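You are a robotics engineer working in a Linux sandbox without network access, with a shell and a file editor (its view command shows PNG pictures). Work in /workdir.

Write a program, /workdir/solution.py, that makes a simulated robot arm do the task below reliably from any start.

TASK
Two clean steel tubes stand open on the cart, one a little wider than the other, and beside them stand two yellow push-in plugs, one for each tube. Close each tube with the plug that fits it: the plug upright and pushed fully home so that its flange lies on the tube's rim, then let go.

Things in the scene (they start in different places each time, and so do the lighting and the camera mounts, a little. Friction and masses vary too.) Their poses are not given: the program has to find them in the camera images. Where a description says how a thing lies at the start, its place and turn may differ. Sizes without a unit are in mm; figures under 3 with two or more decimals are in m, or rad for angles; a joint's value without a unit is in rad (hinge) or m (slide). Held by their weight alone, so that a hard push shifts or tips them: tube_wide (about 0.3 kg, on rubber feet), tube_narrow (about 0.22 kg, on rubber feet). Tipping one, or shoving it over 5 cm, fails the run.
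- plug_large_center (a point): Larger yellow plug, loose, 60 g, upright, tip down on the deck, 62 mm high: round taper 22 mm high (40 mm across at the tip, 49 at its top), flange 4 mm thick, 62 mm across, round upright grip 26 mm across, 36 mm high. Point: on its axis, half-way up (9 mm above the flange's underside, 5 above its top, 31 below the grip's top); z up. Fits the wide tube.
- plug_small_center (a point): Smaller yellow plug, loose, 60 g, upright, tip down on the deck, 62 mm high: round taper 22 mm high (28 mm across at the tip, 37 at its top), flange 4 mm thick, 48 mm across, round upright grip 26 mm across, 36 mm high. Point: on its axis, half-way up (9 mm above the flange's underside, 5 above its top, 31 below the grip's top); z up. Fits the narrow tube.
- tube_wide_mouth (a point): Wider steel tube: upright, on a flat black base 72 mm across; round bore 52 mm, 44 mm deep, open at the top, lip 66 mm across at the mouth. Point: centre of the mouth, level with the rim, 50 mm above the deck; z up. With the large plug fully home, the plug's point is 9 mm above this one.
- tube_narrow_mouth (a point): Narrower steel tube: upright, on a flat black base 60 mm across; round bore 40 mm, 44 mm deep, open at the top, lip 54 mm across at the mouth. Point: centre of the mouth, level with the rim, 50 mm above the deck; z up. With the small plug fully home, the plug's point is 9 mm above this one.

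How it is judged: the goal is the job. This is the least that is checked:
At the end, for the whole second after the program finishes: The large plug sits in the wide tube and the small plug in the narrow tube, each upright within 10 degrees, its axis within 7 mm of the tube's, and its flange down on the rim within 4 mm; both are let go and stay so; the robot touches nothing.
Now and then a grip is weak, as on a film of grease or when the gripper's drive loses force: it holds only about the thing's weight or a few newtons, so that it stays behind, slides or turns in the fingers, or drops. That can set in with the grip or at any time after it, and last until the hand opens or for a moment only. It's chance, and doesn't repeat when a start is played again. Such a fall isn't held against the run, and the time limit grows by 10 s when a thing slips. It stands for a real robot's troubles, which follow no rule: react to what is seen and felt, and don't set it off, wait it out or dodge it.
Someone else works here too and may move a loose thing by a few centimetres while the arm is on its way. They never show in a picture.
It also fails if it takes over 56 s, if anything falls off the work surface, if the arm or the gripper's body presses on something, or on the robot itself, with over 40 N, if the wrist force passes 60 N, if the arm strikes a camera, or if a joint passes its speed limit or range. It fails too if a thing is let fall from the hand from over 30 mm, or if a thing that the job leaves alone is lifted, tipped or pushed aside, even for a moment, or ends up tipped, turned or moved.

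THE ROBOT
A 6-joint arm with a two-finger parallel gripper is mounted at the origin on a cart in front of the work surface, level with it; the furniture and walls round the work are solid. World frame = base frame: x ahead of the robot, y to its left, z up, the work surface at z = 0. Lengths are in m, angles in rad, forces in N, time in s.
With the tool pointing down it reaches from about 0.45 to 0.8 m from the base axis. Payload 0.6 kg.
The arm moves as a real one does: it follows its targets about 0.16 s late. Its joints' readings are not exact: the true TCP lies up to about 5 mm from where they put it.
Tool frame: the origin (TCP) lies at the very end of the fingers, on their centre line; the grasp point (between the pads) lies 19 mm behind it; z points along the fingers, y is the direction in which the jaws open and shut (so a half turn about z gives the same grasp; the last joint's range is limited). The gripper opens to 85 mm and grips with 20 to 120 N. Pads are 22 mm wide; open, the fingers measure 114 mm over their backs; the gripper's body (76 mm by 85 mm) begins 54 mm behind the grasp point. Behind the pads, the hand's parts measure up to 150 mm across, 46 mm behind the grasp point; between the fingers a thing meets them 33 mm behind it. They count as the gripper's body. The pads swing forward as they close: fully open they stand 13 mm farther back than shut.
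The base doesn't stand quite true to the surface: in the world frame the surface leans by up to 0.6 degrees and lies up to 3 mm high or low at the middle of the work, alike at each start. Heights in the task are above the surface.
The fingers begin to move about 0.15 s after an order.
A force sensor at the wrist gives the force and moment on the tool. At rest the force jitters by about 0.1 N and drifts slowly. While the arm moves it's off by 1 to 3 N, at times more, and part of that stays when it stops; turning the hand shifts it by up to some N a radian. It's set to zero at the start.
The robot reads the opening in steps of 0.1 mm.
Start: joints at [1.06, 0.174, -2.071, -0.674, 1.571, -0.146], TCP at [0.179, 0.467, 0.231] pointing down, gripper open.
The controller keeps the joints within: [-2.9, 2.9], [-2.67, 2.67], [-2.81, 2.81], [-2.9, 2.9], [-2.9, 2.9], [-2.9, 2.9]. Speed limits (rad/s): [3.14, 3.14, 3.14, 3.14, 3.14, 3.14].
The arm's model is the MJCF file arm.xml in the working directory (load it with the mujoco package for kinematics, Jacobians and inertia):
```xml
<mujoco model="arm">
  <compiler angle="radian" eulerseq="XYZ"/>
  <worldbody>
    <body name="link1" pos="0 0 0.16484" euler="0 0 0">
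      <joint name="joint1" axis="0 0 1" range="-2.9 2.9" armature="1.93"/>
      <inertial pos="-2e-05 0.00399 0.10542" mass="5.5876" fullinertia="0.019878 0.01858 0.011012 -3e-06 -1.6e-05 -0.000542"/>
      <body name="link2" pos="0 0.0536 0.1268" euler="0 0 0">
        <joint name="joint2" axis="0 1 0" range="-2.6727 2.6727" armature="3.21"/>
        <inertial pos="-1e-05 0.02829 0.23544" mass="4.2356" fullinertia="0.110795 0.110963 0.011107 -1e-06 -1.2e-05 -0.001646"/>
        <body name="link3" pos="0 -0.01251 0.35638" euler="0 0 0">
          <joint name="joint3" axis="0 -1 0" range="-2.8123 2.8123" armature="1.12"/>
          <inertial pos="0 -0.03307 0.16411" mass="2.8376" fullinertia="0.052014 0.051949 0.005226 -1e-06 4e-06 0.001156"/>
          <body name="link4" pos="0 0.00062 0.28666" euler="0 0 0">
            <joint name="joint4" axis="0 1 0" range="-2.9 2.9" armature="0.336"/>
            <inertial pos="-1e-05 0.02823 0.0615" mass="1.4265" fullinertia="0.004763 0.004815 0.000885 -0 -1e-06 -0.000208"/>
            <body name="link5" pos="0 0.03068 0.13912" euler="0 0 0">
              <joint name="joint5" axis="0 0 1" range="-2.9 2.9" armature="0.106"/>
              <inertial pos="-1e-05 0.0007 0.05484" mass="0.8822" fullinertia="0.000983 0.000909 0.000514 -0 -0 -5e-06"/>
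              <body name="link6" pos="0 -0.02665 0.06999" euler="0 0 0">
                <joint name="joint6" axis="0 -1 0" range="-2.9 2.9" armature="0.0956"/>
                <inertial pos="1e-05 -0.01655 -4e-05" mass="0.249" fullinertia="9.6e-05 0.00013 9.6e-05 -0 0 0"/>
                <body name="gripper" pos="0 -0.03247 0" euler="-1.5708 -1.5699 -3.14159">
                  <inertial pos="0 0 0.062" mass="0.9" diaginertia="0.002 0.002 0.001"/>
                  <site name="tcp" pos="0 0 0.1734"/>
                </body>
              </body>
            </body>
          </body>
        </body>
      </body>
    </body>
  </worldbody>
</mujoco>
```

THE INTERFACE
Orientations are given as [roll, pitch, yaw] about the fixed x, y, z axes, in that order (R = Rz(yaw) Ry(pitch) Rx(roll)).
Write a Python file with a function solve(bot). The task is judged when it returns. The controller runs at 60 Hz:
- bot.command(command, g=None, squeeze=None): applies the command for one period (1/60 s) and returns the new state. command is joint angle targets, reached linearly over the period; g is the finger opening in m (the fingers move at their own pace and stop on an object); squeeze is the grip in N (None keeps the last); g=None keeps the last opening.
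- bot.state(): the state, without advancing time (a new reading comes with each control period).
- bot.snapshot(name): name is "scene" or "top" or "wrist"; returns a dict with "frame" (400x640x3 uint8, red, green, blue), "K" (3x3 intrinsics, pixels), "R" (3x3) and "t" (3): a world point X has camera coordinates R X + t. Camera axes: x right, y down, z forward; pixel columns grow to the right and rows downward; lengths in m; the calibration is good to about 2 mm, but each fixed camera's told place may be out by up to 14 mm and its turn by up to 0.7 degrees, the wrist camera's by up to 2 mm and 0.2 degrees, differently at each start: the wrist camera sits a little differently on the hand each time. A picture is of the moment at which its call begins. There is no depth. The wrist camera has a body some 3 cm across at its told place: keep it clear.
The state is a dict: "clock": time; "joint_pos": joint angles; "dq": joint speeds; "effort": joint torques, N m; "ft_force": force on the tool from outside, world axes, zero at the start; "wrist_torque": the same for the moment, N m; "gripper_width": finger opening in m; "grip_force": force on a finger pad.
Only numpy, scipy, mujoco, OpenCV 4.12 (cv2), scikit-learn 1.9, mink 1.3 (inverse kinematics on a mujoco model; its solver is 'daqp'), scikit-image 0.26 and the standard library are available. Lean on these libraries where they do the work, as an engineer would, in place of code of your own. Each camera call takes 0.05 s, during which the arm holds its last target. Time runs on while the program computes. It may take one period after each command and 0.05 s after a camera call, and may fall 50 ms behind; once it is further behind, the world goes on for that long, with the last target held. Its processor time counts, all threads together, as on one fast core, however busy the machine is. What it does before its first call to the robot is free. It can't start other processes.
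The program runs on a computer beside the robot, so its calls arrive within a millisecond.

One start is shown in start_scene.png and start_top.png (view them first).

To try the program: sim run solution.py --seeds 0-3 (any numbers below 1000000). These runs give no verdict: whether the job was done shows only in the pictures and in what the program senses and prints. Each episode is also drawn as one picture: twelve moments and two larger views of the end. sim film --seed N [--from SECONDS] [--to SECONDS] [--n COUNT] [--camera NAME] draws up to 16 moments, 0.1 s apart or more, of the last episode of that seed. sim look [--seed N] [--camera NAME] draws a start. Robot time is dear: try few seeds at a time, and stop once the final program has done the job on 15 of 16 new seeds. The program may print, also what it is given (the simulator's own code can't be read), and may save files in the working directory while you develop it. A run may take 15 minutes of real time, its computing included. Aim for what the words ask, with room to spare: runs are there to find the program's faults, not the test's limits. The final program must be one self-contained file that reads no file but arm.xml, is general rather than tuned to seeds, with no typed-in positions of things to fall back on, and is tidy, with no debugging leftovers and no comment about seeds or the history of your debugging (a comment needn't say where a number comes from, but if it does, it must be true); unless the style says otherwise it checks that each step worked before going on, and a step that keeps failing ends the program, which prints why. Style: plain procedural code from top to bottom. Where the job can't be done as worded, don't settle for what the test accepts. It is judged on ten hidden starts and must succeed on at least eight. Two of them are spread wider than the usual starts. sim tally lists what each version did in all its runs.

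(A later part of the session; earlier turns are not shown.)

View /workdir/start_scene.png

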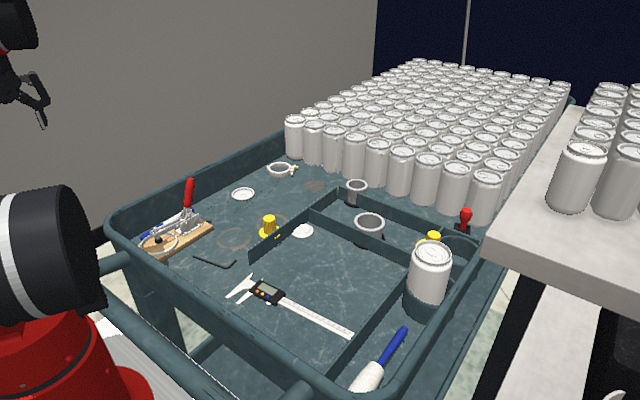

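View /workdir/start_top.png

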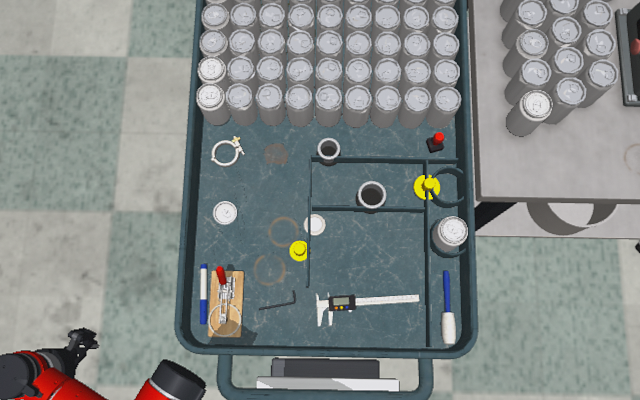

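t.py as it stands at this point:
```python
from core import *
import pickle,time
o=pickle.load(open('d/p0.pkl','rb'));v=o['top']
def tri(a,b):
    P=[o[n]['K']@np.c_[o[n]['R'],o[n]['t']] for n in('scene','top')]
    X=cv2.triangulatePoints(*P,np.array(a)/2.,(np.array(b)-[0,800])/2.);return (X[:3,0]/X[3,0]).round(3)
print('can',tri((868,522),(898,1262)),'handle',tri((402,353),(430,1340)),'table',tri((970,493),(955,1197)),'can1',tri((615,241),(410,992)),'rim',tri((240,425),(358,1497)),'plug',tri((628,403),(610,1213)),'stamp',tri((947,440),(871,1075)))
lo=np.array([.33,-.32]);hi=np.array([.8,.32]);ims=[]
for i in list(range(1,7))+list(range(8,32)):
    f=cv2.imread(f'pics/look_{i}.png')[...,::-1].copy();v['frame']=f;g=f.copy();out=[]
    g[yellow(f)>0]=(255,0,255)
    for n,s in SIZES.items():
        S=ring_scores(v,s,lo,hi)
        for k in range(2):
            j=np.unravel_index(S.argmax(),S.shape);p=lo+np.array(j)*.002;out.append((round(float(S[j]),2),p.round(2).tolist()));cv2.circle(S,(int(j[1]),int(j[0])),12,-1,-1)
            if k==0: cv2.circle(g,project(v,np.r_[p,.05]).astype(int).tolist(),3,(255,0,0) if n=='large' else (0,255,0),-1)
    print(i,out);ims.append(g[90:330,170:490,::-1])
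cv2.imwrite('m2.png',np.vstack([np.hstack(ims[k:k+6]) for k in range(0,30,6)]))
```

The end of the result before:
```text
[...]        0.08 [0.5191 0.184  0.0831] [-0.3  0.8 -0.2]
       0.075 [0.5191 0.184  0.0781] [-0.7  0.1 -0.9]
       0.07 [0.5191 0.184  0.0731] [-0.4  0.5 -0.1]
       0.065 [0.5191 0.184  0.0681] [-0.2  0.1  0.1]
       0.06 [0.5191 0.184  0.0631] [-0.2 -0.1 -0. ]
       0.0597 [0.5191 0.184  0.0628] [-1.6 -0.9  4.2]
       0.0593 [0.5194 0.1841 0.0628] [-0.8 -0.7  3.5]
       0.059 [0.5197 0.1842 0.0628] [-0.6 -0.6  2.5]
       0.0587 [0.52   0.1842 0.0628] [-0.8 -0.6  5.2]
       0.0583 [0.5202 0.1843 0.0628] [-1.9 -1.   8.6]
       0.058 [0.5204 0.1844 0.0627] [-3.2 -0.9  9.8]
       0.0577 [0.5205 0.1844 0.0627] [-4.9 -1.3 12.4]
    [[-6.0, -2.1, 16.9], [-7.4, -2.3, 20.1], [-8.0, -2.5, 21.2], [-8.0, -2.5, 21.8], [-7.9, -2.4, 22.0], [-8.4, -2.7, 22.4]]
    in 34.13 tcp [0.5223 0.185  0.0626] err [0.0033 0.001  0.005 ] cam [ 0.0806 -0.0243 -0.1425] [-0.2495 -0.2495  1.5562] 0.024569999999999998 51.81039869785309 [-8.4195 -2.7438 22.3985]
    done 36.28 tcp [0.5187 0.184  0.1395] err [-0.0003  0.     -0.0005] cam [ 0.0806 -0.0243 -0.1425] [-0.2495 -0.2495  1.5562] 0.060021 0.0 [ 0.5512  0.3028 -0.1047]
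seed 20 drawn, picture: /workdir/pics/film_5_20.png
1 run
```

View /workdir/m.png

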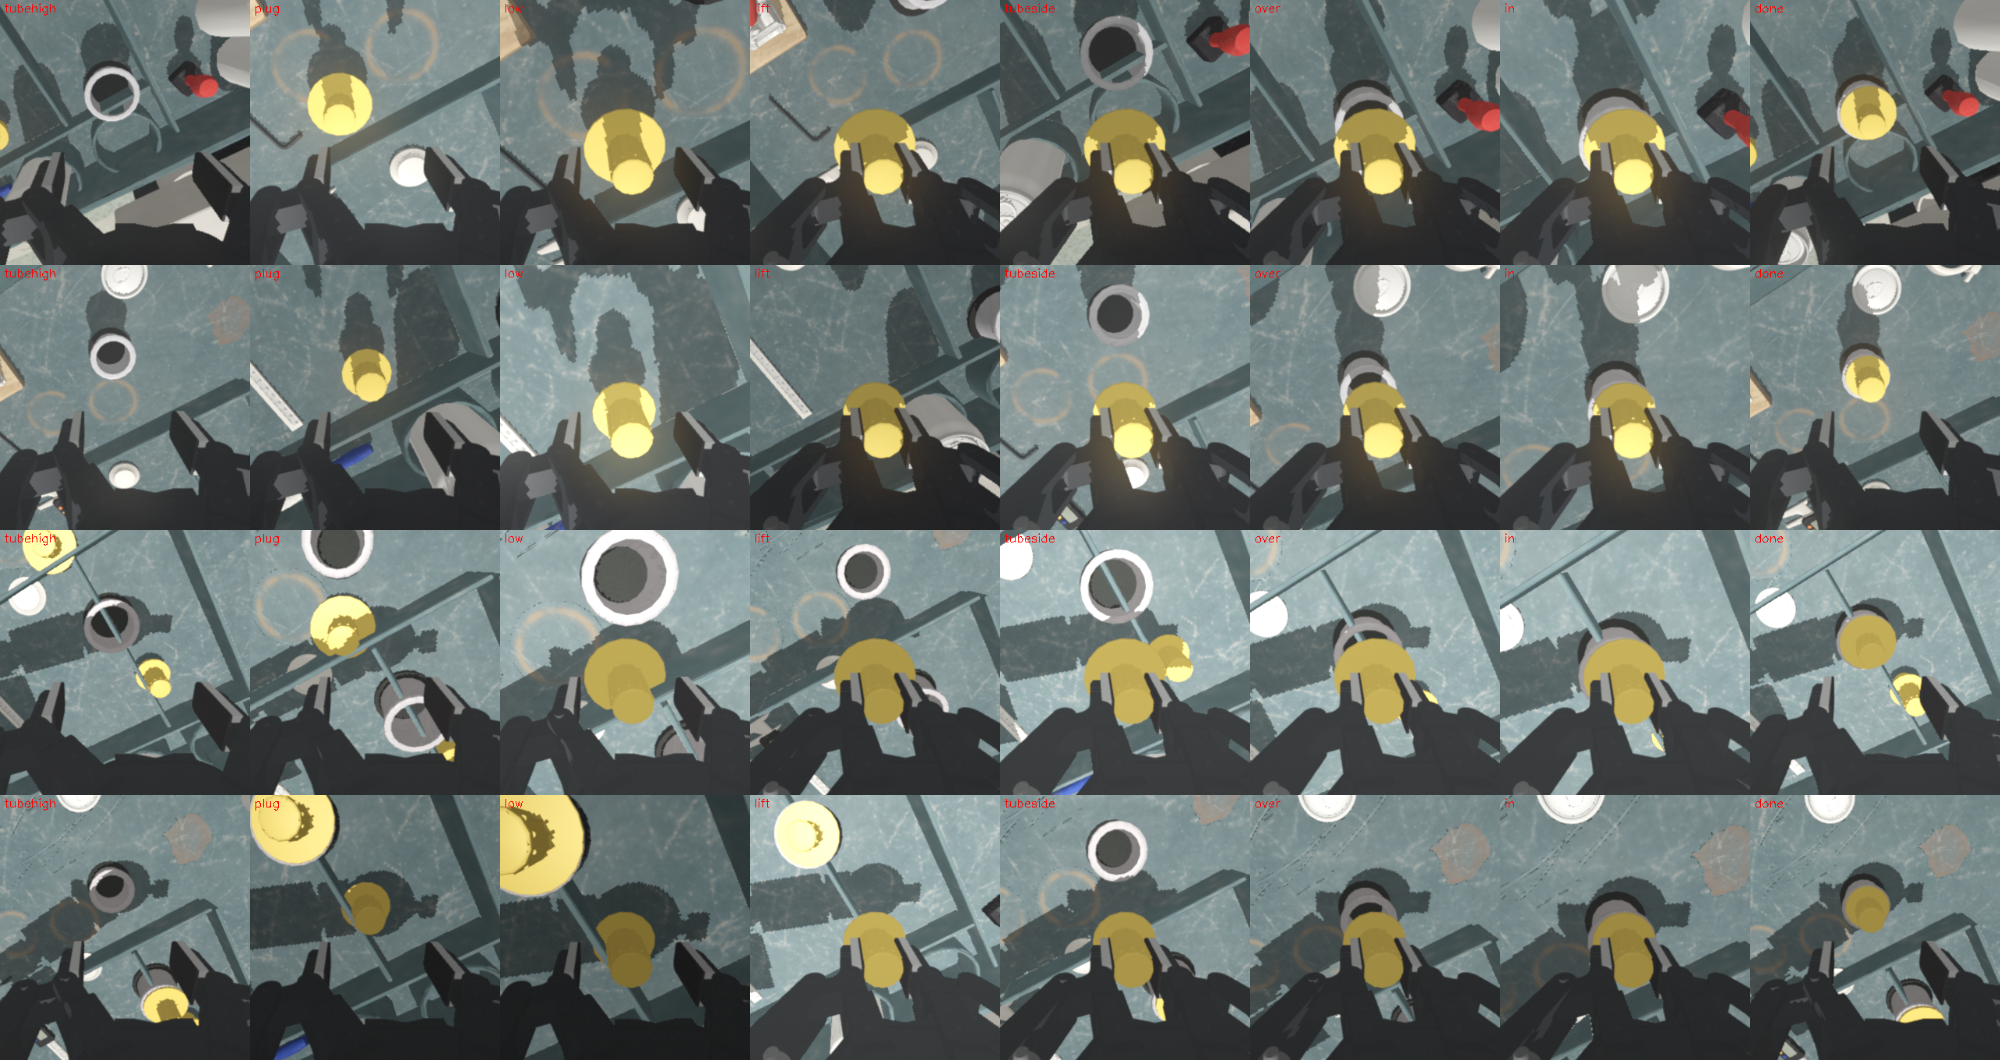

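```bash
cd /workdir; cat > solution.py <<'E'
"""Close two steel tubes with their yellow plugs.

The fixed cameras give rough places and a height map of the clutter. The wrist
camera measures each plug before the grasp, in the hand and after letting go,
and each tube just before its plug goes in. The wrist force ends the push.

A hand pose is [x, y, z, lean_x, lean_y, yaw]: the tool points down, is turned
by yaw and then leaned by the rotation vector (lean_x, lean_y, 0).
A plug pose is [x, y, z, lean_x, lean_y], at the centre of the flange's underside.
"""
import cv2
import mink
import mujoco
import numpy as np
from scipy.ndimage import map_coordinates
from scipy.optimize import least_squares
from scipy.spatial.transform import Rotation

cv2.setNumThreads(1)

# Radii of each plug and of the tube that it fits, and the sizes that both share.
RADII = {
    "large": {"tip": 0.020, "neck": 0.0245, "flange": 0.031, "bore": 0.026, "lip": 0.033},
    "small": {"tip": 0.014, "neck": 0.0185, "flange": 0.024, "bore": 0.020, "lip": 0.027},
}
OTHER = {"large": "small", "small": "large"}
TAPER, FLANGE, GRIP, GRIP_RADIUS = 0.022, 0.004, 0.036, 0.013
RIM_Z = 0.050
CART_WALL_Z = 0.080

MAP_LOW, MAP_HIGH, MAP_CELL = np.array([0.16, -0.44]), np.array([0.92, 0.44]), 0.004
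CLEAR_Z = 0.17       # TCP height at which the empty hand passes over all on the cart
OPENING = 0.062
SQUEEZE = 60.0
TOUCH_FORCE = 5.0
MAX_LEAN = np.radians(40)
ATTEMPTS = 6
RATE = 60

UP = np.array([0.0, 0.0, 1.0])
ANGLES = np.linspace(0, 2 * np.pi, 64, endpoint=False)
CIRCLE = np.c_[np.cos(ANGLES), np.sin(ANGLES)]

# Points on the fingers, the linkage, the body, the wrist and the camera, in the tool frame.
HAND = np.array([
    [x + i * half_x, y + j * half_y, z]
    for x, y, z, half_x, half_y in [
        (0, 0, -0.005, 0.011, 0.042), (0, 0, -0.035, 0.015, 0.050),
        (0, 0, -0.065, 0.020, 0.072), (0, 0, -0.075, 0.038, 0.043),
        (0, 0, -0.130, 0.038, 0.043), (0, 0, -0.200, 0.050, 0.050),
        (0.081, -0.024, -0.127, 0.018, 0.018)]
    for i in (-1, 0, 1) for j in (-1, -0.5, 0, 0.5, 1)])

MODEL = mujoco.MjModel.from_xml_path("arm.xml")
ARM = mink.Configuration(MODEL)
TCP_TASK = mink.FrameTask("tcp", "site", position_cost=1.0, orientation_cost=0.3)
JOINT_LIMITS = [mink.ConfigurationLimit(MODEL, min_distance_from_limits=0.08)]


# ---------------------------------------------------------------- geometry

def wrap(angle):
    return (angle + np.pi) % (2 * np.pi) - np.pi


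def lean(heading, angle):
    """The lean that tips the vertical by angle towards heading."""
    return angle * np.array([-np.sin(heading), np.cos(heading)])


def lean_matrix(pose):
    return cv2.Rodrigues(np.array([pose[3], pose[4], 0.0]))[0]


def hand_matrix(pose):
    return lean_matrix(pose) @ Rotation.from_euler("xyz", [np.pi, 0, pose[5]]).as_matrix()


def shifted(pose, offset):
    return np.r_[pose[:3] + offset, pose[3:]]


def forward(joints):
    """Position and rotation matrix of the TCP."""
    ARM.update(joints)
    frame = ARM.get_transform_frame_to_world("tcp", "site")
    return frame.translation(), frame.rotation().as_matrix()


def inverse(pose, joints):
    """Joint angles for a hand pose close to that of the given joint angles."""
    ARM.update(joints)
    TCP_TASK.set_target(mink.SE3.from_rotation_and_translation(
        mink.SO3.from_matrix(hand_matrix(pose)), pose[:3]))
    for _ in range(2):
        step = mink.solve_ik(ARM, [TCP_TASK], 1.0, "daqp", damping=1e-5, limits=JOINT_LIMITS)
        ARM.integrate_inplace(step, 1.0)
    return ARM.q.copy()


def project(view, points):
    image = (points @ view["R"].T + view["t"]) @ view["K"].T
    return image[..., :2] / image[..., 2:]


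def backproject(view, pixel, z):
    """The point at height z that a pixel sees."""
    eye = -view["R"].T @ view["t"]
    ray = view["R"].T @ np.linalg.solve(view["K"], np.r_[pixel, 1.0])
    return eye + ray * (z - eye[2]) / ray[2]


def rectify(view, image, low, high, z, cell):
    """Resample an image on the level plane at height z; rows run along x, columns along y."""
    rows, columns = np.round((high - low) / cell).astype(int).tolist()
    turn = view["R"]
    warp = view["K"] @ np.c_[turn[:, 1] * cell, turn[:, 0] * cell, turn @ np.r_[low, z] + view["t"]]
    return cv2.warpPerspective(image, warp, (columns, rows), borderMode=cv2.BORDER_REPLICATE,
                               flags=cv2.INTER_LINEAR | cv2.WARP_INVERSE_MAP)


def sample_beside(plane, offset):
    """For each cell of a rectified image, the value at an (x, y) offset given in cells."""
    warp = np.float32([[1, 0, offset[1]], [0, 1, offset[0]]])
    return cv2.warpAffine(plane, warp, plane.shape[::-1], borderMode=cv2.BORDER_REPLICATE,
                          flags=cv2.INTER_LINEAR | cv2.WARP_INVERSE_MAP)


def disc(radius):
    return cv2.getStructuringElement(cv2.MORPH_ELLIPSE, (2 * radius + 1, 2 * radius + 1))


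# ---------------------------------------------------------------- seeing the tubes

def tone_and_tint(frame):
    """Log brightness, and a redness that tells steel from the blue-green deck in any shade."""
    log = np.log(frame.astype(np.float32) + 15)
    return log[..., 0], log[..., 0] - (log[..., 1] + log[..., 2]) / 2


def spot_tube(view, name):
    """Rough mouth of a tube in the top view: a bright ring round a bore that is not deck."""
    radii, cell = RADII[name], 0.002
    tone, tint = tone_and_tint(rectify(view, view["frame"], MAP_LOW, MAP_HIGH, RIM_Z, cell))
    tone = cv2.GaussianBlur(tone, (0, 0), 0.6)
    probes = radii["bore"] - 0.003, radii["bore"] + 0.002, radii["lip"] - 0.002, radii["lip"] + 0.003
    votes = []
    for direction in CIRCLE[::4]:
        bore, inner, outer, beyond = (sample_beside(tone, direction * r / cell) for r in probes)
        votes.append(np.clip((np.minimum(inner, outer) - np.maximum(bore, beyond)) / 0.3, -0.3, 1))
    deck_tint = np.percentile(tint, 25)
    steel = np.clip((cv2.blur(tint, (13, 13)) - deck_tint) / 0.12, 0, 1)
    score = np.mean(votes, axis=0) * (0.6 + 0.4 * steel)
    if score.max() < 0.35:
        return None
    return np.r_[MAP_LOW + cell * np.array(np.unravel_index(score.argmax(), score.shape)), RIM_Z]


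def measure_tube(view, name, guess):
    """Mouth of a tube in a wrist view, from the two edges of its lip. None if not seen."""
    edges, cell, reach = (RADII[name]["bore"], RADII[name]["lip"]), 0.001, 0.1
    low = guess[:2] - reach
    plane = rectify(view, view["frame"], low, low + 2 * reach, guess[2], cell)
    tone, tint = tone_and_tint(plane)
    slopes = np.array([np.gradient(cv2.GaussianBlur(layer, (0, 0), 1.0)) for layer in (tone, 2 * tint)])
    slopes *= cv2.dilate(yellow_mask(plane), disc(3)) == 0
    across = [np.hypot(*(slopes[:, 0] * x + slopes[:, 1] * y)) for x, y in CIRCLE.tolist()]
    score = sum(sample_beside(slope / (slope + 0.04), direction * radius / cell)
                for slope, direction in zip(across, CIRCLE) for radius in edges)
    centre = np.array(np.unravel_index(score.argmax(), score.shape))

    points, wanted = [], []
    steps = np.linspace(-2.5, 2.5, 21)
    for slope, direction in zip(across, CIRCLE):
        for radius in edges:
            line = centre + np.outer(radius / cell + steps, direction)
            strength = map_coordinates(slope, line.T, order=1)
            if strength.max() > 0.02 and 0 < strength.argmax() < len(steps) - 1:
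                peak = np.average(line, axis=0, weights=np.maximum(strength - 0.7 * strength.max(), 0))
                points.append(np.r_[low + cell * peak, guess[2]])
                wanted.append(radius)
    if len(points) < 45:
        return None
    eye = -view["R"].T @ view["t"]
    rays = np.array(points) - eye

    def misfit(mouth):
        on_rim = eye + rays * (mouth[2] - eye[2]) / rays[:, 2:]
        return (np.linalg.norm(on_rim - mouth, axis=1) - wanted) / 0.0004

    fit = least_squares(misfit, np.r_[low + cell * centre, guess[2]], loss="cauchy", x_scale=0.001)
    if np.sum(np.abs(fit.fun) < 1.5) < 45 or abs(fit.x[2] - RIM_Z) > 0.02:
        return None
    return fit.x


# ---------------------------------------------------------------- seeing the plugs

def yellow_mask(frame):
    """Plug-coloured pixels, shaded or washed out, cut half-way down their blurred edge."""
    red, green, blue = cv2.split(frame.astype(np.float32))
    yellow = np.minimum(red, green) - blue
    vivid = (yellow > 0.27 * red) | (green > 245)
    return np.uint8(vivid & (yellow > 28) & (red - green < 0.55 * yellow)
                    & (yellow > 0.45 * cv2.dilate(yellow, disc(2))))


def yellow_outlines(view, min_area):
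    """Outline pixels of each yellow patch; pieces parted by a thin divider count as one."""
    mask = yellow_mask(view["frame"])
    labels = cv2.connectedComponents(cv2.dilate(mask, disc(3)))[1] * mask
    outlines = []
    for label in np.flatnonzero(np.bincount(labels.ravel())[1:] > min_area) + 1:
        pieces = cv2.findContours(np.uint8(labels == label), cv2.RETR_EXTERNAL, cv2.CHAIN_APPROX_NONE)[0]
        outlines.append(np.vstack(pieces)[::2, 0].astype(np.float32))
    return outlines


def spot_plugs(view):
    """Rough poses of the plugs in the top view, the largest first."""
    circles = sorted(map(cv2.minEnclosingCircle, yellow_outlines(view, 120)), key=lambda c: -c[1])
    places = [backproject(view, centre, TAPER) for centre, radius in circles if radius < 22]
    return [np.r_[p, 0, 0] for p in places if np.all((MAP_LOW < p[:2]) & (p[:2] < MAP_HIGH))]


def plug_parts(view, name, pose):
    """Pixels of the end circles of the plug's three convex parts: taper, flange and grip."""
    size = RADII[name]
    radii = np.array([size["tip"], size["neck"], size["flange"], size["flange"], GRIP_RADIUS, GRIP_RADIUS])
    levels = np.array([-TAPER, 0, 0, FLANGE, FLANGE, FLANGE + GRIP])
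    turn = lean_matrix(pose)
    points = pose[:3] + levels[:, None, None] * turn[:, 2] + radii[:, None, None] * (CIRCLE @ turn[:, :2].T)
    return project(view, points).reshape(3, -1, 2)


def outline_gaps(view, name, pose, outline):
    """How far, in pixels, each outline point lies outside the silhouette of a plug."""
    support = (plug_parts(view, name, pose) @ CIRCLE.T).max(axis=1)
    return (outline @ CIRCLE.T - support[:, None]).max(axis=2).min(axis=0) + 0.5


def fit_plug(view, name, outline, start, prior):
    """Fit a plug pose to an outline; prior(pose) adds residuals. Returns pose and misfit (0..1)."""
    def residuals(pose, scale):
        gaps = outline_gaps(view, name, pose, outline) / scale
        return np.r_[np.sign(gaps) * np.sqrt(np.log1p(gaps ** 2)), prior(pose)]

    pose = start
    for scale in (3.0, 0.8):
        pose = least_squares(residuals, pose, args=(scale,), x_scale=[0.001] * 3 + [0.05] * 2,
                             ftol=1e-3, max_nfev=15).x
    gaps = outline_gaps(view, name, pose, outline)
    # An outline inside the silhouette may be something in front of the plug, so it counts less.
    return pose, np.mean(np.minimum(np.abs(gaps) / 3, np.where(gaps < 0, 0.5, 1.0)))


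def lying_tilts(name):
    """Tilts at which a fallen plug rests on its flange's edge: grip up, and grip down."""
    size = RADII[name]
    return (np.arctan2(TAPER, size["flange"] - size["tip"]),
            np.arctan2(GRIP, GRIP_RADIUS - size["flange"]))


def explain_outline(view, name, outline):
    """The pose that best explains an outline, and its misfit: standing, lying or askew."""
    middle = cv2.minEnclosingCircle(outline)[0]

    def resting(z, tilt, heading):
        start = np.r_[backproject(view, middle, z), lean(heading, tilt)]
        return fit_plug(view, name, outline, start, lambda pose: np.r_[
            (pose[2] - z) / 0.003, (np.hypot(*pose[3:]) - tilt if tilt else pose[3:]) / 0.003])

    standing = min((resting(z, 0, 0) for z in (TAPER, RIM_Z)), key=lambda fit: fit[1])
    if standing[1] < 0.12:
        return standing
    lying = sorted((resting(RADII[name]["flange"] * np.sin(tilt), tilt, heading)
                    for tilt in lying_tilts(name) for heading in ANGLES[::11]), key=lambda fit: fit[1])
    askew = min((fit_plug(view, name, outline, start, lambda pose: [(pose[2] - 0.04) / 0.015])
                 for start, _ in [standing] + lying[:3]), key=lambda fit: fit[1])
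    return min([standing, (lying[0][0], lying[0][1] + 0.03), (askew[0], askew[1] + 0.07)],
               key=lambda fit: fit[1])


def measure_plug(view, name, plugs):
    """Pose of a plug that stands free in a wrist view. None if not seen."""
    def distance(outline, plug):
        return np.linalg.norm(backproject(view, outline.mean(axis=0), plug[2]) - plug[:3])

    for outline in sorted(yellow_outlines(view, 500), key=lambda o: distance(o, plugs[name])):
        if distance(outline, plugs[OTHER[name]]) < min(0.045, distance(outline, plugs[name])):
            continue
        pose, misfit = explain_outline(view, name, outline)
        if misfit < 0.6 and 0 < pose[2] < 0.09:
            return pose
    return None


def refit_plug(view, name, expected, free_axis):
    """Pose of a plug near an expected one, turned about free_axis at most. None if not there."""
    outlines = yellow_outlines(view, 200)
    if not outlines:
        return None
    outline = np.vstack(outlines)
    outline = outline[outline_gaps(view, name, expected, outline) < 25]
    if len(outline) < 40:
        return None
    axis = lean_matrix(expected)[:, 2]

    def prior(pose):
        change = lean_matrix(pose)[:, 2] - axis
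        return np.r_[(pose[:3] - expected[:3]) / 0.006, change / 0.1, change @ free_axis / 0.005]

    pose, misfit = fit_plug(view, name, outline, expected, prior)
    return pose if misfit < 0.55 else None


# ---------------------------------------------------------------- keeping clear

def clutter_mask(view, deck_points):
    """Pixels that do not look like the deck, whose colour is read at the given points."""
    tone, tint = tone_and_tint(cv2.medianBlur(view["frame"], 5))
    pixels = project(view, deck_points)[:, ::-1].T
    deck_tone, deck_tint = (np.median(map_coordinates(layer, pixels, order=0)) for layer in (tone, tint))
    return cv2.morphologyEx(np.uint8((tone > deck_tone + 0.45) | (tint > deck_tint + 0.13)),
                            cv2.MORPH_OPEN, disc(2))


def map_heights(top, scene, things):
    """Upper bound on the clutter's height: the cart's wall, and what both views see filled."""
    deck_points = np.array([[*(thing[:2] + 0.06 * direction), 0] for thing in things for direction in CIRCLE])
    from_top = clutter_mask(top, deck_points)
    from_side = cv2.dilate(clutter_mask(scene, deck_points), disc(8))
    for thing in things:
        cv2.circle(from_top, project(top, thing[:3]).astype(int).tolist(), 20, 0, -1)
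    deck = 1 - rectify(top, from_top, MAP_LOW, MAP_HIGH, CART_WALL_Z, MAP_CELL)
    deck = cv2.morphologyEx(deck, cv2.MORPH_OPEN, disc(4))
    edge = max(cv2.findContours(deck, cv2.RETR_EXTERNAL, cv2.CHAIN_APPROX_SIMPLE)[0], key=cv2.contourArea)
    inside = cv2.erode(cv2.fillConvexPoly(np.zeros_like(deck), cv2.convexHull(edge), 1), disc(6))
    heights = np.where(inside, 0.0, CART_WALL_Z)
    for z in np.arange(0.01, 0.14, 0.02):
        filled = (rectify(top, from_top, MAP_LOW, MAP_HIGH, z, MAP_CELL)
                  & rectify(scene, from_side, MAP_LOW, MAP_HIGH, z, MAP_CELL))
        heights = np.maximum(heights, z * filled)
    return heights


def heights_under(world, name, points):
    """Height of whatever stands at or close beside the points, the named plug excepted."""
    heights = world["heights"].copy()
    other = world["plugs"][OTHER[name]]
    posts = [(mouth, RADII[key]["lip"], mouth[2]) for key, mouth in world["tubes"].items()]
    posts += [(other, RADII[OTHER[name]]["flange"], other[2] + FLANGE + GRIP)]
    for place, radius, top in sorted(posts, key=lambda post: post[2]):
        centre = np.round((place[:2] - MAP_LOW) / MAP_CELL).astype(int)[::-1].tolist()
        cv2.circle(heights, centre, round(radius / MAP_CELL), float(top), -1)
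    heights = np.maximum(heights, cv2.blur(cv2.dilate(heights, disc(3)), (7, 7)))
    cells = np.moveaxis((points[..., :2] - MAP_LOW) / MAP_CELL, -1, 0)
    return map_coordinates(heights, cells, order=1, mode="nearest")


def reachable(world, pose):
    """Whether the arm gets there in a straight line, away from its limits and singularities."""
    joints = world["joints"]
    for step in np.linspace(world["hand"], pose, 10)[1:]:
        joints = inverse(step, joints)
    position, turn = forward(joints)
    return (np.linalg.norm(position - pose[:3]) < 0.001 and np.abs(turn - hand_matrix(pose)).max() < 0.01
            and joints[2] < -0.35 and np.sin(joints[4]) > 0.4)


def clearest(world, name, poses, penalties=0.0):
    """The reachable hand pose that keeps best clear of things and needs little turning."""
    poses = np.array(poses)
    points = np.array([pose[:3] + HAND @ hand_matrix(pose).T for pose in poses])
    heights = heights_under(world, name, points)
    overlap = np.maximum(1.25 * heights - points[..., 2], 0)
    cost = overlap.max(axis=1) + overlap.mean(axis=1) * 5 + 0.004 * np.abs(poses[:, 5] - world["hand"][5])
    return next((pose for pose in poses[np.argsort(cost + penalties)] if reachable(world, pose)), None)


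def free_yaws(world):
    return np.r_[world["hand"][5], np.radians(np.arange(-120, 121, 15))]


# ---------------------------------------------------------------- moving

def pause(bot, world, seconds, opening=None):
    for _ in range(round(seconds * RATE)):
        bot.command(world["joints"], opening, SQUEEZE)


def move(bot, world, goal, speed, stop=None, opening=None):
    """Move smoothly in a straight line at a peak speed. Returns False if stop(state) ended it."""
    start = world["hand"]
    change = goal - start
    length, angle = np.linalg.norm(change[:3]), np.linalg.norm(change[3:])
    seconds = max(np.pi / 2 * length / speed, np.pi / 2 * angle / 1.6,
                  1.8 * np.sqrt(length), 0.8 * np.sqrt(angle), 0.1)
    for phase in np.linspace(0, np.pi, round(seconds * RATE) + 1)[1:]:
        world["hand"] = start + change * (1 - np.cos(phase)) / 2
        step = inverse(world["hand"], world["joints"]) - world["joints"]
        world["joints"] = world["joints"] + step / max(1.0, np.abs(step).max() * RATE / 2.4)
        state = bot.command(world["joints"], opening)
        if stop and stop(state):
            return False
    return True


def travel(bot, world, name, goal, carrying=False):
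    """Go up, across and down to a pose. Returns False if the carried plug is lost on the way."""
    start = world["hand"]
    line = np.linspace(start[:2], goal[:2], 30)
    swept = line[:, None] + np.vstack([radius * CIRCLE[::4] for radius in (0.015, 0.035, 0.05)])
    hanging = 0.06 if carrying else 0.03
    level = max(heights_under(world, name, swept).max() + hanging, 0.11)
    way = [np.r_[pose[:2], max(pose[2], level), pose[3:]] for pose in (start, goal)] + [goal]
    speed, stop, opening = (0.25, hand_empty, None) if carrying else (0.5, None, OPENING)
    return all(move(bot, world, pose, speed, stop, opening)
               for pose in way if not np.allclose(pose, world["hand"]))


def hand_empty(state):
    return state["gripper_width"] < 0.018


def touch_test(bot):
    """A test for a force on the tool beyond the present one."""
    rest = np.array(bot.state()["ft_force"])
    return lambda state: np.linalg.norm(state["ft_force"] - rest) > TOUCH_FORCE


def look(bot, world):
    """A wrist picture, taken once the arm has caught up with its target."""
    pause(bot, world, 0.3)
    return bot.snapshot("wrist")


# ---------------------------------------------------------------- the steps of the job
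# Each step returns None if it worked, or else what went wrong.

def survey(bot, world):
    """Find all four things from above, and correct that camera's offset with the wrist camera."""
    top, scene = bot.snapshot("top"), bot.snapshot("scene")
    tubes = {name: spot_tube(top, name) for name in RADII}
    plugs = dict(zip(RADII, spot_plugs(top)))
    if len(plugs) < 2 or any(mouth is None for mouth in tubes.values()):
        return "the top camera does not show two plugs and two tubes"
    above = np.r_[tubes["large"][:2], CLEAR_Z, 0, 0, world["home"][5]]
    move(bot, world, above, 0.5, opening=OPENING)
    mouth = measure_tube(look(bot, world), "large", tubes["large"])
    if mouth is None:
        move(bot, world, world["home"], 0.5)
        return "the wrist camera does not confirm the wide tube"
    offset = world["top_offset"] = mouth - tubes["large"]
    world["tubes"] = {name: place + offset for name, place in tubes.items()}
    world["plugs"] = {name: shifted(pose, offset) for name, pose in plugs.items()}
    top = dict(top, t=top["t"] - top["R"] @ offset)
    world["heights"] = map_heights(top, scene, [*world["tubes"].values(), *world["plugs"].values()])
    return None


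def locate_plug(bot, world, name):
    """Measure a plug from above where it was last known, or else from higher up."""
    plugs = world["plugs"]
    height = 0.12
    for _ in range(4):
        above = np.r_[plugs[name][:2], height, 0, 0, np.clip(world["hand"][5], -2.1, 2.1)]
        travel(bot, world, name, above)
        pose = measure_plug(look(bot, world), name, plugs)
        if pose is not None:
            plugs[name] = pose
            if np.linalg.norm(pose[:2] - above[:2]) < 0.05 and height < CLEAR_Z:
                return None
            height = 0.12
        elif height < CLEAR_Z:
            height = 0.26
        else:
            break
    travel(bot, world, name, world["home"])
    seen = [shifted(pose, world["top_offset"]) for pose in spot_plugs(bot.snapshot("top"))]
    if seen:
        plugs[name] = max(seen, key=lambda pose: np.linalg.norm(pose[:2] - plugs[OTHER[name]][:2]))
    return "the wrist camera does not find the plug"


def plan_grasp(world, name):
    """A hand pose round the plug's grip: along its axis, or as near to that as the hand may lean."""
    plug = world["plugs"][name]
    axis = lean_matrix(plug)[:, 2]
    tilt, heading = np.arccos(axis[2]), np.arctan2(axis[1], axis[0])
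    if tilt < 0.5:
        choices = [(tilt, yaw) for yaw in free_yaws(world)]
    else:
        choices = [(angle, wrap(heading + side)) for side in (0, np.pi)
                   for angle in np.linspace(0, min(tilt, MAX_LEAN), 5)]
    poses = []
    for angle, yaw in choices:
        pose = np.r_[plug[:3] + (FLANGE + 0.022) * axis, lean(heading, angle), yaw]
        depth = np.interp(tilt - angle, [0, 1.0], [0.016, 0.008])
        poses.append(shifted(pose, depth * hand_matrix(pose)[:, 2]))
    return clearest(world, name, poses, np.array([0.03 * (tilt - angle) for angle, _ in choices]))


def grasp_plug(bot, world, name):
    """Check on the plug from close by, go down round its grip, check again and close."""
    plugs = world["plugs"]
    for _ in range(3):
        grasp = plan_grasp(world, name)
        if grasp is None:
            return "the plug lies out of reach"
        turn = hand_matrix(grasp)
        standoff = -0.048 * turn[:, 2]
        travel(bot, world, name, shifted(grasp, standoff))
        pose = measure_plug(look(bot, world), name, plugs)
        if pose is None:
            return "the plug is not in front of the fingers"
        change, plugs[name] = pose - plugs[name], pose
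        if np.linalg.norm(change[:3]) < 0.01 and np.linalg.norm(change[3:]) < 0.25:
            break
    else:
        return "the plug does not keep still"
    grasp = shifted(grasp, change[:3])
    move(bot, world, shifted(grasp, standoff), 0.1)
    if not move(bot, world, grasp, 0.07, touch_test(bot)):
        move(bot, world, shifted(grasp, standoff), 0.3)
        return "the fingers touched something on the way down"
    pose = refit_plug(look(bot, world), name, plugs[name], turn[:, 1])
    if pose is None or np.linalg.norm(pose[:3] - plugs[name][:3]) > 0.008:
        move(bot, world, shifted(grasp, standoff), 0.3)
        return "the plug moved before the fingers closed"
    pause(bot, world, 0.7, opening=0.0)
    state = bot.state()
    if abs(state["gripper_width"] - 2 * GRIP_RADIUS) > 0.005:
        let_go(bot, world)
        return "the fingers did not close on the grip"
    world["held"] = in_tool_frame(bot, pose)
    return None


def in_tool_frame(bot, plug):
    """A plug's place and axis as the hand sees them."""
    position, turn = forward(bot.state()["joint_pos"])
    return turn.T @ (plug[:3] - position), turn.T @ lean_matrix(plug)[:, 2]


def carried_pose(bot, world):
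    """Where the held plug is now, if it has not slipped since it was last seen."""
    position, turn = forward(bot.state()["joint_pos"])
    place, axis = (turn @ vector for vector in world["held"])
    return np.r_[position + place, lean(np.arctan2(axis[1], axis[0]), np.arccos(np.clip(axis[2], -1, 1)))]


def check_hold(bot, world, name, view):
    """Measure how the plug sits between the fingers. Returns False if it is not there."""
    pose = refit_plug(view, name, carried_pose(bot, world), hand_matrix(world["hand"])[:, 1])
    if pose is None or hand_empty(bot.state()):
        return False
    world["held"] = in_tool_frame(bot, pose)
    return True


def held_pitch(world):
    """The angle between the held plug and the fingers, about the jaws' axis."""
    axis = world["held"][1]
    return np.arctan2(axis[0], -axis[2])


def hand_pose_for(world, place, yaw, tilt=0.0):
    """The hand pose that brings the held plug to a place, tilted by tilt towards yaw."""
    pose = np.r_[place, lean(yaw, tilt - held_pitch(world)), yaw]
    return shifted(pose, -hand_matrix(pose) @ world["held"][0])


def let_go(bot, world):
    pause(bot, world, 0.55, opening=OPENING)
    move(bot, world, shifted(world["hand"], -0.05 * hand_matrix(world["hand"])[:, 2]), 0.2)


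def put_down(bot, world, name):
    """Set the held plug on free deck nearby: standing if the hand can lean that far, else grip up."""
    pitch = held_pitch(world)
    tilt = 0.0 if abs(pitch) < MAX_LEAN + 0.1 else np.sign(pitch) * lying_tilts(name)[0]
    deck = world["tubes"][name][2] - RIM_Z
    z = deck + (RADII[name]["flange"] * abs(np.sin(tilt)) if tilt else TAPER)
    middle = np.mean([thing[:2] for thing in (*world["tubes"].values(), *world["plugs"].values())], axis=0)
    spots = middle + np.vstack([radius * CIRCLE[::4] for radius in (0.03, 0.06, 0.09, 0.12, 0.15)])
    crowding = sum(heights_under(world, name, spots[:, None] + radius * CIRCLE[::2]).max(axis=1) / radius ** 2
                   for radius in (0.02, 0.04, 0.07, 0.1))
    spot = np.r_[spots[np.argmin(crowding + 20 * np.linalg.norm(spots - middle, axis=1))], z]
    goal = clearest(world, name, [hand_pose_for(world, spot, yaw, tilt) for yaw in free_yaws(world)])
    if goal is None:
        return "there is no place within reach to put the plug down"
    if not travel(bot, world, name, shifted(goal, 0.025 * UP), carrying=True):
        return "the plug slipped out of the hand"
    pause(bot, world, 0.25)
    move(bot, world, shifted(goal, -0.008 * UP), 0.03, touch_test(bot))
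    move(bot, world, shifted(world["hand"], 0.003 * UP), 0.1)
    world["plugs"][name], world["held"] = carried_pose(bot, world), None
    let_go(bot, world)
    return None


def insert_plug(bot, world, name):
    """Carry the plug to its tube, measure both in one picture, push it home and let go."""
    lost = "the plug slipped in the hand"
    for _ in range(3):
        if abs(held_pitch(world)) > MAX_LEAN + 0.1:
            return "the plug lies across the fingers"
        mouth = world["tubes"][name]
        home = clearest(world, name, [hand_pose_for(world, mouth, yaw) for yaw in free_yaws(world)])
        if home is None:
            return "the tube is out of reach with this grasp"
        yaw = home[5]
        # Stop a little short, so that the camera sees the mouth past the plug.
        short = np.array([-0.03 * np.cos(yaw), -0.03 * np.sin(yaw), 0.065])
        if not travel(bot, world, name, shifted(home, short), carrying=True):
            return lost
        view = look(bot, world)
        pitch = held_pitch(world)
        if not check_hold(bot, world, name, view):
            return lost
        mouth = measure_tube(view, name, mouth)
        if mouth is None:
            if not travel(bot, world, name, shifted(home, 2.2 * short), carrying=True):
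                return lost
            mouth = measure_tube(look(bot, world), name, world["tubes"][name])
        if mouth is None:
            return "the wrist camera does not find the tube"
        world["tubes"][name] = mouth
        if abs(held_pitch(world) - pitch) > 0.15:
            continue

        entry = hand_pose_for(world, mouth + (TAPER + 0.012) * UP, yaw)
        if not (move(bot, world, entry, 0.15, hand_empty) and check_hold(bot, world, name, look(bot, world))):
            return lost
        touched = touch_test(bot)
        way = [(TAPER + 0.004, 0.05), (0.006, 0.04), (-0.010, 0.014)]
        for height, speed in way:
            if not move(bot, world, hand_pose_for(world, mouth + height * UP, yaw), speed, touched):
                break
        pause(bot, world, 0.1)
        gap = carried_pose(bot, world)[2] - mouth[2]
        if gap < 0.006:
            move(bot, world, shifted(world["hand"], 0.002 * UP), 0.02)
            world["plugs"][name], world["held"] = np.r_[mouth, 0, 0], None
            let_go(bot, world)
            return None
        move(bot, world, entry, 0.15)
    return "the plug does not go into the tube"


def seated(world, name):
    plug, mouth = world["plugs"][name], world["tubes"][name]
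    return (np.linalg.norm(plug[:2] - mouth[:2]) < 0.006 and abs(plug[2] - mouth[2]) < 0.007
            and np.linalg.norm(plug[3:]) < 0.1)


def close_tube(bot, world, name):
    """Pick and insert a plug until it is seen to sit in its tube."""
    for attempt in range(ATTEMPTS + 1):
        problem = locate_plug(bot, world, name)
        if not problem and seated(world, name):
            return None
        if attempt == ATTEMPTS:
            break
        problem = problem or grasp_plug(bot, world, name) or insert_plug(bot, world, name)
        if problem:
            print(f"{bot.state()['clock']:.1f} s, {name} plug: {problem}")
        if world["held"] and not hand_empty(bot.state()):
            problem = put_down(bot, world, name)
            if problem and not hand_empty(bot.state()):
                return problem
        if world["held"]:
            world["plugs"][name], world["held"] = np.r_[carried_pose(bot, world)[:2], TAPER, 0, 0], None
    return f"the {name} plug is not in its tube after {ATTEMPTS} attempts"


def solve(bot):
    joints = np.array(bot.state()["joint_pos"])
    position, turn = forward(joints)
    home = np.r_[position, 0, 0, np.arctan2(turn[1, 0], turn[0, 0])]
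    world = {"joints": joints, "hand": home, "home": home, "held": None}

    for _ in range(3):
        problem = survey(bot, world)
        if not problem:
            break
    problem = problem or close_tube(bot, world, "large") or close_tube(bot, world, "small")
    print(f"Stopped: {problem}." if problem else "Both plugs were seen seated in their tubes.")
E
cat > t.py <<'E'
from solution import *
import pickle,glob,time
np.set_printoptions(precision=4,suppress=True)
H=[]
for f in sorted(glob.glob('d/r*.pkl')):
    L=pickle.load(open(f,'rb'));t0=time.process_time()
    tubes={n:spot_tube(L[0],n) for n in RADII};plugs=dict(zip(RADII,spot_plugs(L[0])))
    H.append(map_heights(L[0],L[1],[*tubes.values(),*plugs.values()])[::-1,::-1]);print(tubes,plugs,time.process_time()-t0)
    for i,v in enumerate(L[2:]):
        n='large' if i<10 else 'small';p,R=forward(v['s']['joint_pos']);t0=time.process_time();o=[]
        if v['tag'] in('tubehigh','tubeside','over'):o.append(measure_tube(v,n,tubes[n]))
        if v['tag']=='done':plugs[n]=np.r_[tubes[n],0,0]
        if v['tag'] in('plughigh','plug','low','done'):
            o.append(measure_plug(v,n,plugs));o.append([round(explain_outline(v,n,b)[1],2) for b in yellow_outlines(v,500)])
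        if v['tag'] in('shut','lift','tubeside','over','in'):
            r=refit_plug(v,n,np.r_[p-[0,0,.013],0,0],R[:,1]);o.append(None if r is None else (R.T@(r[:3]-p),r[3:]))
        print(n,v['tag'],*o,round(time.process_time()-t0,2))
cv2.imwrite('m.png',cv2.resize(np.hstack(H)*1800,None,fx=3,fy=3,interpolation=0).astype(np.uint8))
v=pickle.load(open('d/p0.pkl','rb'))['top']
for i in list(range(1,7))+list(range(8,32)):
    v['frame']=cv2.imread(f'pics/look_{i}.png')[...,::-1].copy()
    print(i,[spot_tube(v,n)[:2].round(2).tolist() for n in RADII],[round(cv2.minEnclosingCircle(o)[1],1) for o in yellow_outlines(v,120)])
E
OPENBLAS_NUM_THREADS=1 python t.py
```

View /workdir/m.png

```text
{'large': array([ 0.602, -0.222,  0.05 ]), 'small': array([0.51 , 0.168, 0.05 ])} {'large': array([0.4194, 0.0675, 0.022 , 0.    , 0.    ]), 'small': array([ 0.4312, -0.1966,  0.022 ,  0.    ,  0.    ])} 0.26075359100000006
large tubehigh [ 0.6095 -0.2102  0.0464] 0.1
large plughigh [ 0.4057  0.0976  0.0229 -0.     -0.    ] [np.float64(0.08), np.float64(0.29)] 0.61
large plug [ 0.4053  0.0973  0.0213  0.0002 -0.    ] [np.float64(0.09)] 0.08
large low [ 0.4051  0.097   0.0206 -0.0007  0.0011] [np.float64(0.11)] 0.09
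large shut (array([-0.0003,  0.    ,  0.0142]), array([ 0.034 , -0.0138])) 0.04
large lift (array([-0.0007,  0.0004,  0.0156]), array([ 0.0518, -0.0224])) 0.05
large tubeside [ 0.6095 -0.2096  0.0461] (array([-0.0007,  0.0006,  0.0163]), array([ 0.0657, -0.0293])) 0.13
large over None (array([-0.0004,  0.0001,  0.0143]), array([ 0.0297, -0.0116])) 0.12
large in (array([-0.001 ,  0.0001,  0.0159]), array([ 0.0528, -0.024 ])) 0.04
large done [ 0.6122 -0.211   0.0471  0.0003 -0.0005] [np.float64(0.1), np.float64(0.36)] 0.58
small tubehigh [0.5186 0.1832 0.0467] 0.09
small plughigh [ 0.4378 -0.1828  0.0208 -0.0006  0.0001] [np.float64(0.49), np.float64(0.07)] 0.61
small plug [ 0.4375 -0.1829  0.0196 -0.001   0.001 ] [np.float64(0.43), np.float64(0.11)] 0.73
small low [ 0.437  -0.1833  0.019  -0.0002  0.0013] [np.float64(0.1)] 0.09
small shut (array([-0.0007,  0.0003,  0.0157]), array([ 0.0308, -0.0076])) 0.04
small lift (array([-0.0009,  0.0004,  0.0159]), array([ 0.027 , -0.0065])) 0.03
small tubeside [0.5189 0.184  0.0476] (array([-0.001 ,  0.0003,  0.0157]), array([ 0.0155, -0.0015])) 0.12
small over [0.5212 0.1949 0.0381] (array([-0.0012,  0.0008,  0.0182]), array([ 0.0683, -0.0277])) 0.11
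small in (array([-0.0016,  0.0002,  0.0162]), array([ 0.021 , -0.0028])) 0.03
small done [ 0.522   0.1839  0.0466  0.0007 -0.    ] [np.float64(0.1)] 0.09
{'large': array([ 0.536, -0.056,  0.05 ]), 'small': array([0.552, 0.126, 0.05 ])} {'large': array([0.5329, 0.0378, 0.022 , 0.    , 0.    ]), 'small': array([ 0.5523, -0.1518,  0.022 ,  0.    ,  0.    ])} 0.22912860400000046
large tubehigh [ 0.5404 -0.0437  0.0486] 0.09
large plughigh [0.5235 0.0724 0.0211 0.0002 0.0001] [np.float64(0.21), np.float64(0.4)] 1.36
large plug [ 0.5232  0.0721  0.0211  0.0008 -0.0001] [np.float64(0.21)] 0.87
large low [ 0.5228  0.0713  0.0193 -0.0002  0.0014] [np.float64(0.18)] 1.24
large shut (array([-0.0005,  0.0004,  0.0162]), array([ 0.0519, -0.021 ])) 0.04
large lift (array([-0.0006,  0.0004,  0.016 ]), array([ 0.0449, -0.0157])) 0.03
large tubeside [ 0.5401 -0.0442  0.0472] (array([-0.0004,  0.0005,  0.0167]), array([ 0.0723, -0.0289])) 0.07
large over None (array([-0.0006,  0.0003,  0.0156]), array([ 0.0372, -0.0109])) 0.07
large in (array([-0.0009,  0.0004,  0.018 ]), array([ 0.1022, -0.0447])) 0.02
large done [ 0.5428 -0.0449  0.0469  0.0005 -0.    ] [np.float64(0.11), np.float64(0.41)] 0.29
small tubehigh [0.5573 0.1383 0.0481] 0.05
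small plughigh [ 0.5553 -0.1406  0.0189 -0.0002  0.0002] [np.float64(0.17), np.float64(0.21)] 0.7
small plug [ 0.5549 -0.1413  0.0175 -0.0009 -0.0003] [np.float64(0.19), np.float64(0.21)] 1.32
small low [ 0.5543 -0.1414  0.0181 -0.0015 -0.0007] [np.float64(0.31), np.float64(0.2)] 1.47
small shut (array([-0.0013,  0.0011,  0.0189]), array([ 0.0642, -0.0299])) 0.01
small lift (array([-0.0011,  0.0004,  0.0167]), array([ 0.0193, -0.0003])) 0.02
small tubeside [0.5573 0.1381 0.0467] (array([-0.0007,  0.0002,  0.0162]), array([ 0.02  , -0.0005])) 0.06
small over None (array([-0.0007,  0.0002,  0.0162]), array([ 0.0221, -0.001 ])) 0.06
small in (array([-0.0015,  0.0001,  0.0166]), array([ 0.0138, -0.0006])) 0.01
small done [ 0.5595  0.1384  0.0462 -0.0003  0.0004] [np.float64(0.09), np.float64(0.45)] 0.26
1 [[0.62, -0.11], [0.56, 0.24]] [13.5, 10.7]
2 [[0.58, 0.14], [0.63, 0.01]] [13.2, 10.1]
3 [[0.54, -0.06], [0.55, 0.13]] [10.0, 13.1]
4 [[0.59, 0.09], [0.47, -0.01]] [13.5, 10.5]
5 [[0.58, -0.17], [0.58, 0.06]] [10.0, 13.5, 23.3]
6 [[0.61, 0.12], [0.6, -0.2]] [10.1, 13.3]
8 [[0.63, 0.01], [0.61, 0.11]] [10.3, 13.5]
9 [[0.56, 0.11], [0.61, -0.08]] [10.4, 13.6, 21.7]
10 [[0.54, -0.15], [0.57, 0.11]] [10.1, 13.2]
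11 [[0.54, 0.12], [0.56, -0.14]] [13.3, 10.3]
12 [[0.46, 0.04], [0.45, -0.17]] [10.0, 13.8]
13 [[0.65, -0.02], [0.52, 0.26]] [9.9, 13.2]
14 [[0.56, -0.16], [0.66, 0.03]] [13.2, 10.5]
15 [[0.5, -0.02], [0.65, 0.16]] [10.2, 13.3]
16 [[0.58, 0.02], [0.67, -0.03]] [13.8, 10.6]
17 [[0.64, -0.12], [0.65, 0.01]] [10.0, 12.9]
18 [[0.65, 0.16], [0.64, -0.1]] [13.3, 10.2]
19 [[0.57, 0.01], [0.56, 0.15]] [12.9, 10.3]
20 [[0.6, -0.07], [0.59, 0.05]] [13.0, 10.1]
21 [[0.63, -0.19], [0.48, 0.19]] [10.4, 13.4]
22 [[0.58, 0.07], [0.62, -0.09]] [13.0, 10.2]
23 [[0.63, 0.0], [0.6, 0.09]] [13.0, 10.2]
24 [[0.66, 0.07], [0.68, -0.06]] [13.0, 10.2]
25 [[0.57, -0.05], [0.54, 0.19]] [13.3, 10.5]
26 [[0.58, 0.07], [0.64, -0.17]] [10.0, 13.3]
27 [[0.66, 0.15], [0.67, -0.04]] [10.0, 13.2]
28 [[0.62, -0.1], [0.66, 0.09]] [10.0, 13.3]
29 [[0.51, 0.1], [0.51, -0.1]] [10.2, 13.6]
30 [[0.47, 0.16], [0.59, -0.08]] [13.3, 10.4]
31 [[0.67, 0.12], [0.53, 0.04]] [9.9, 13.0]
```

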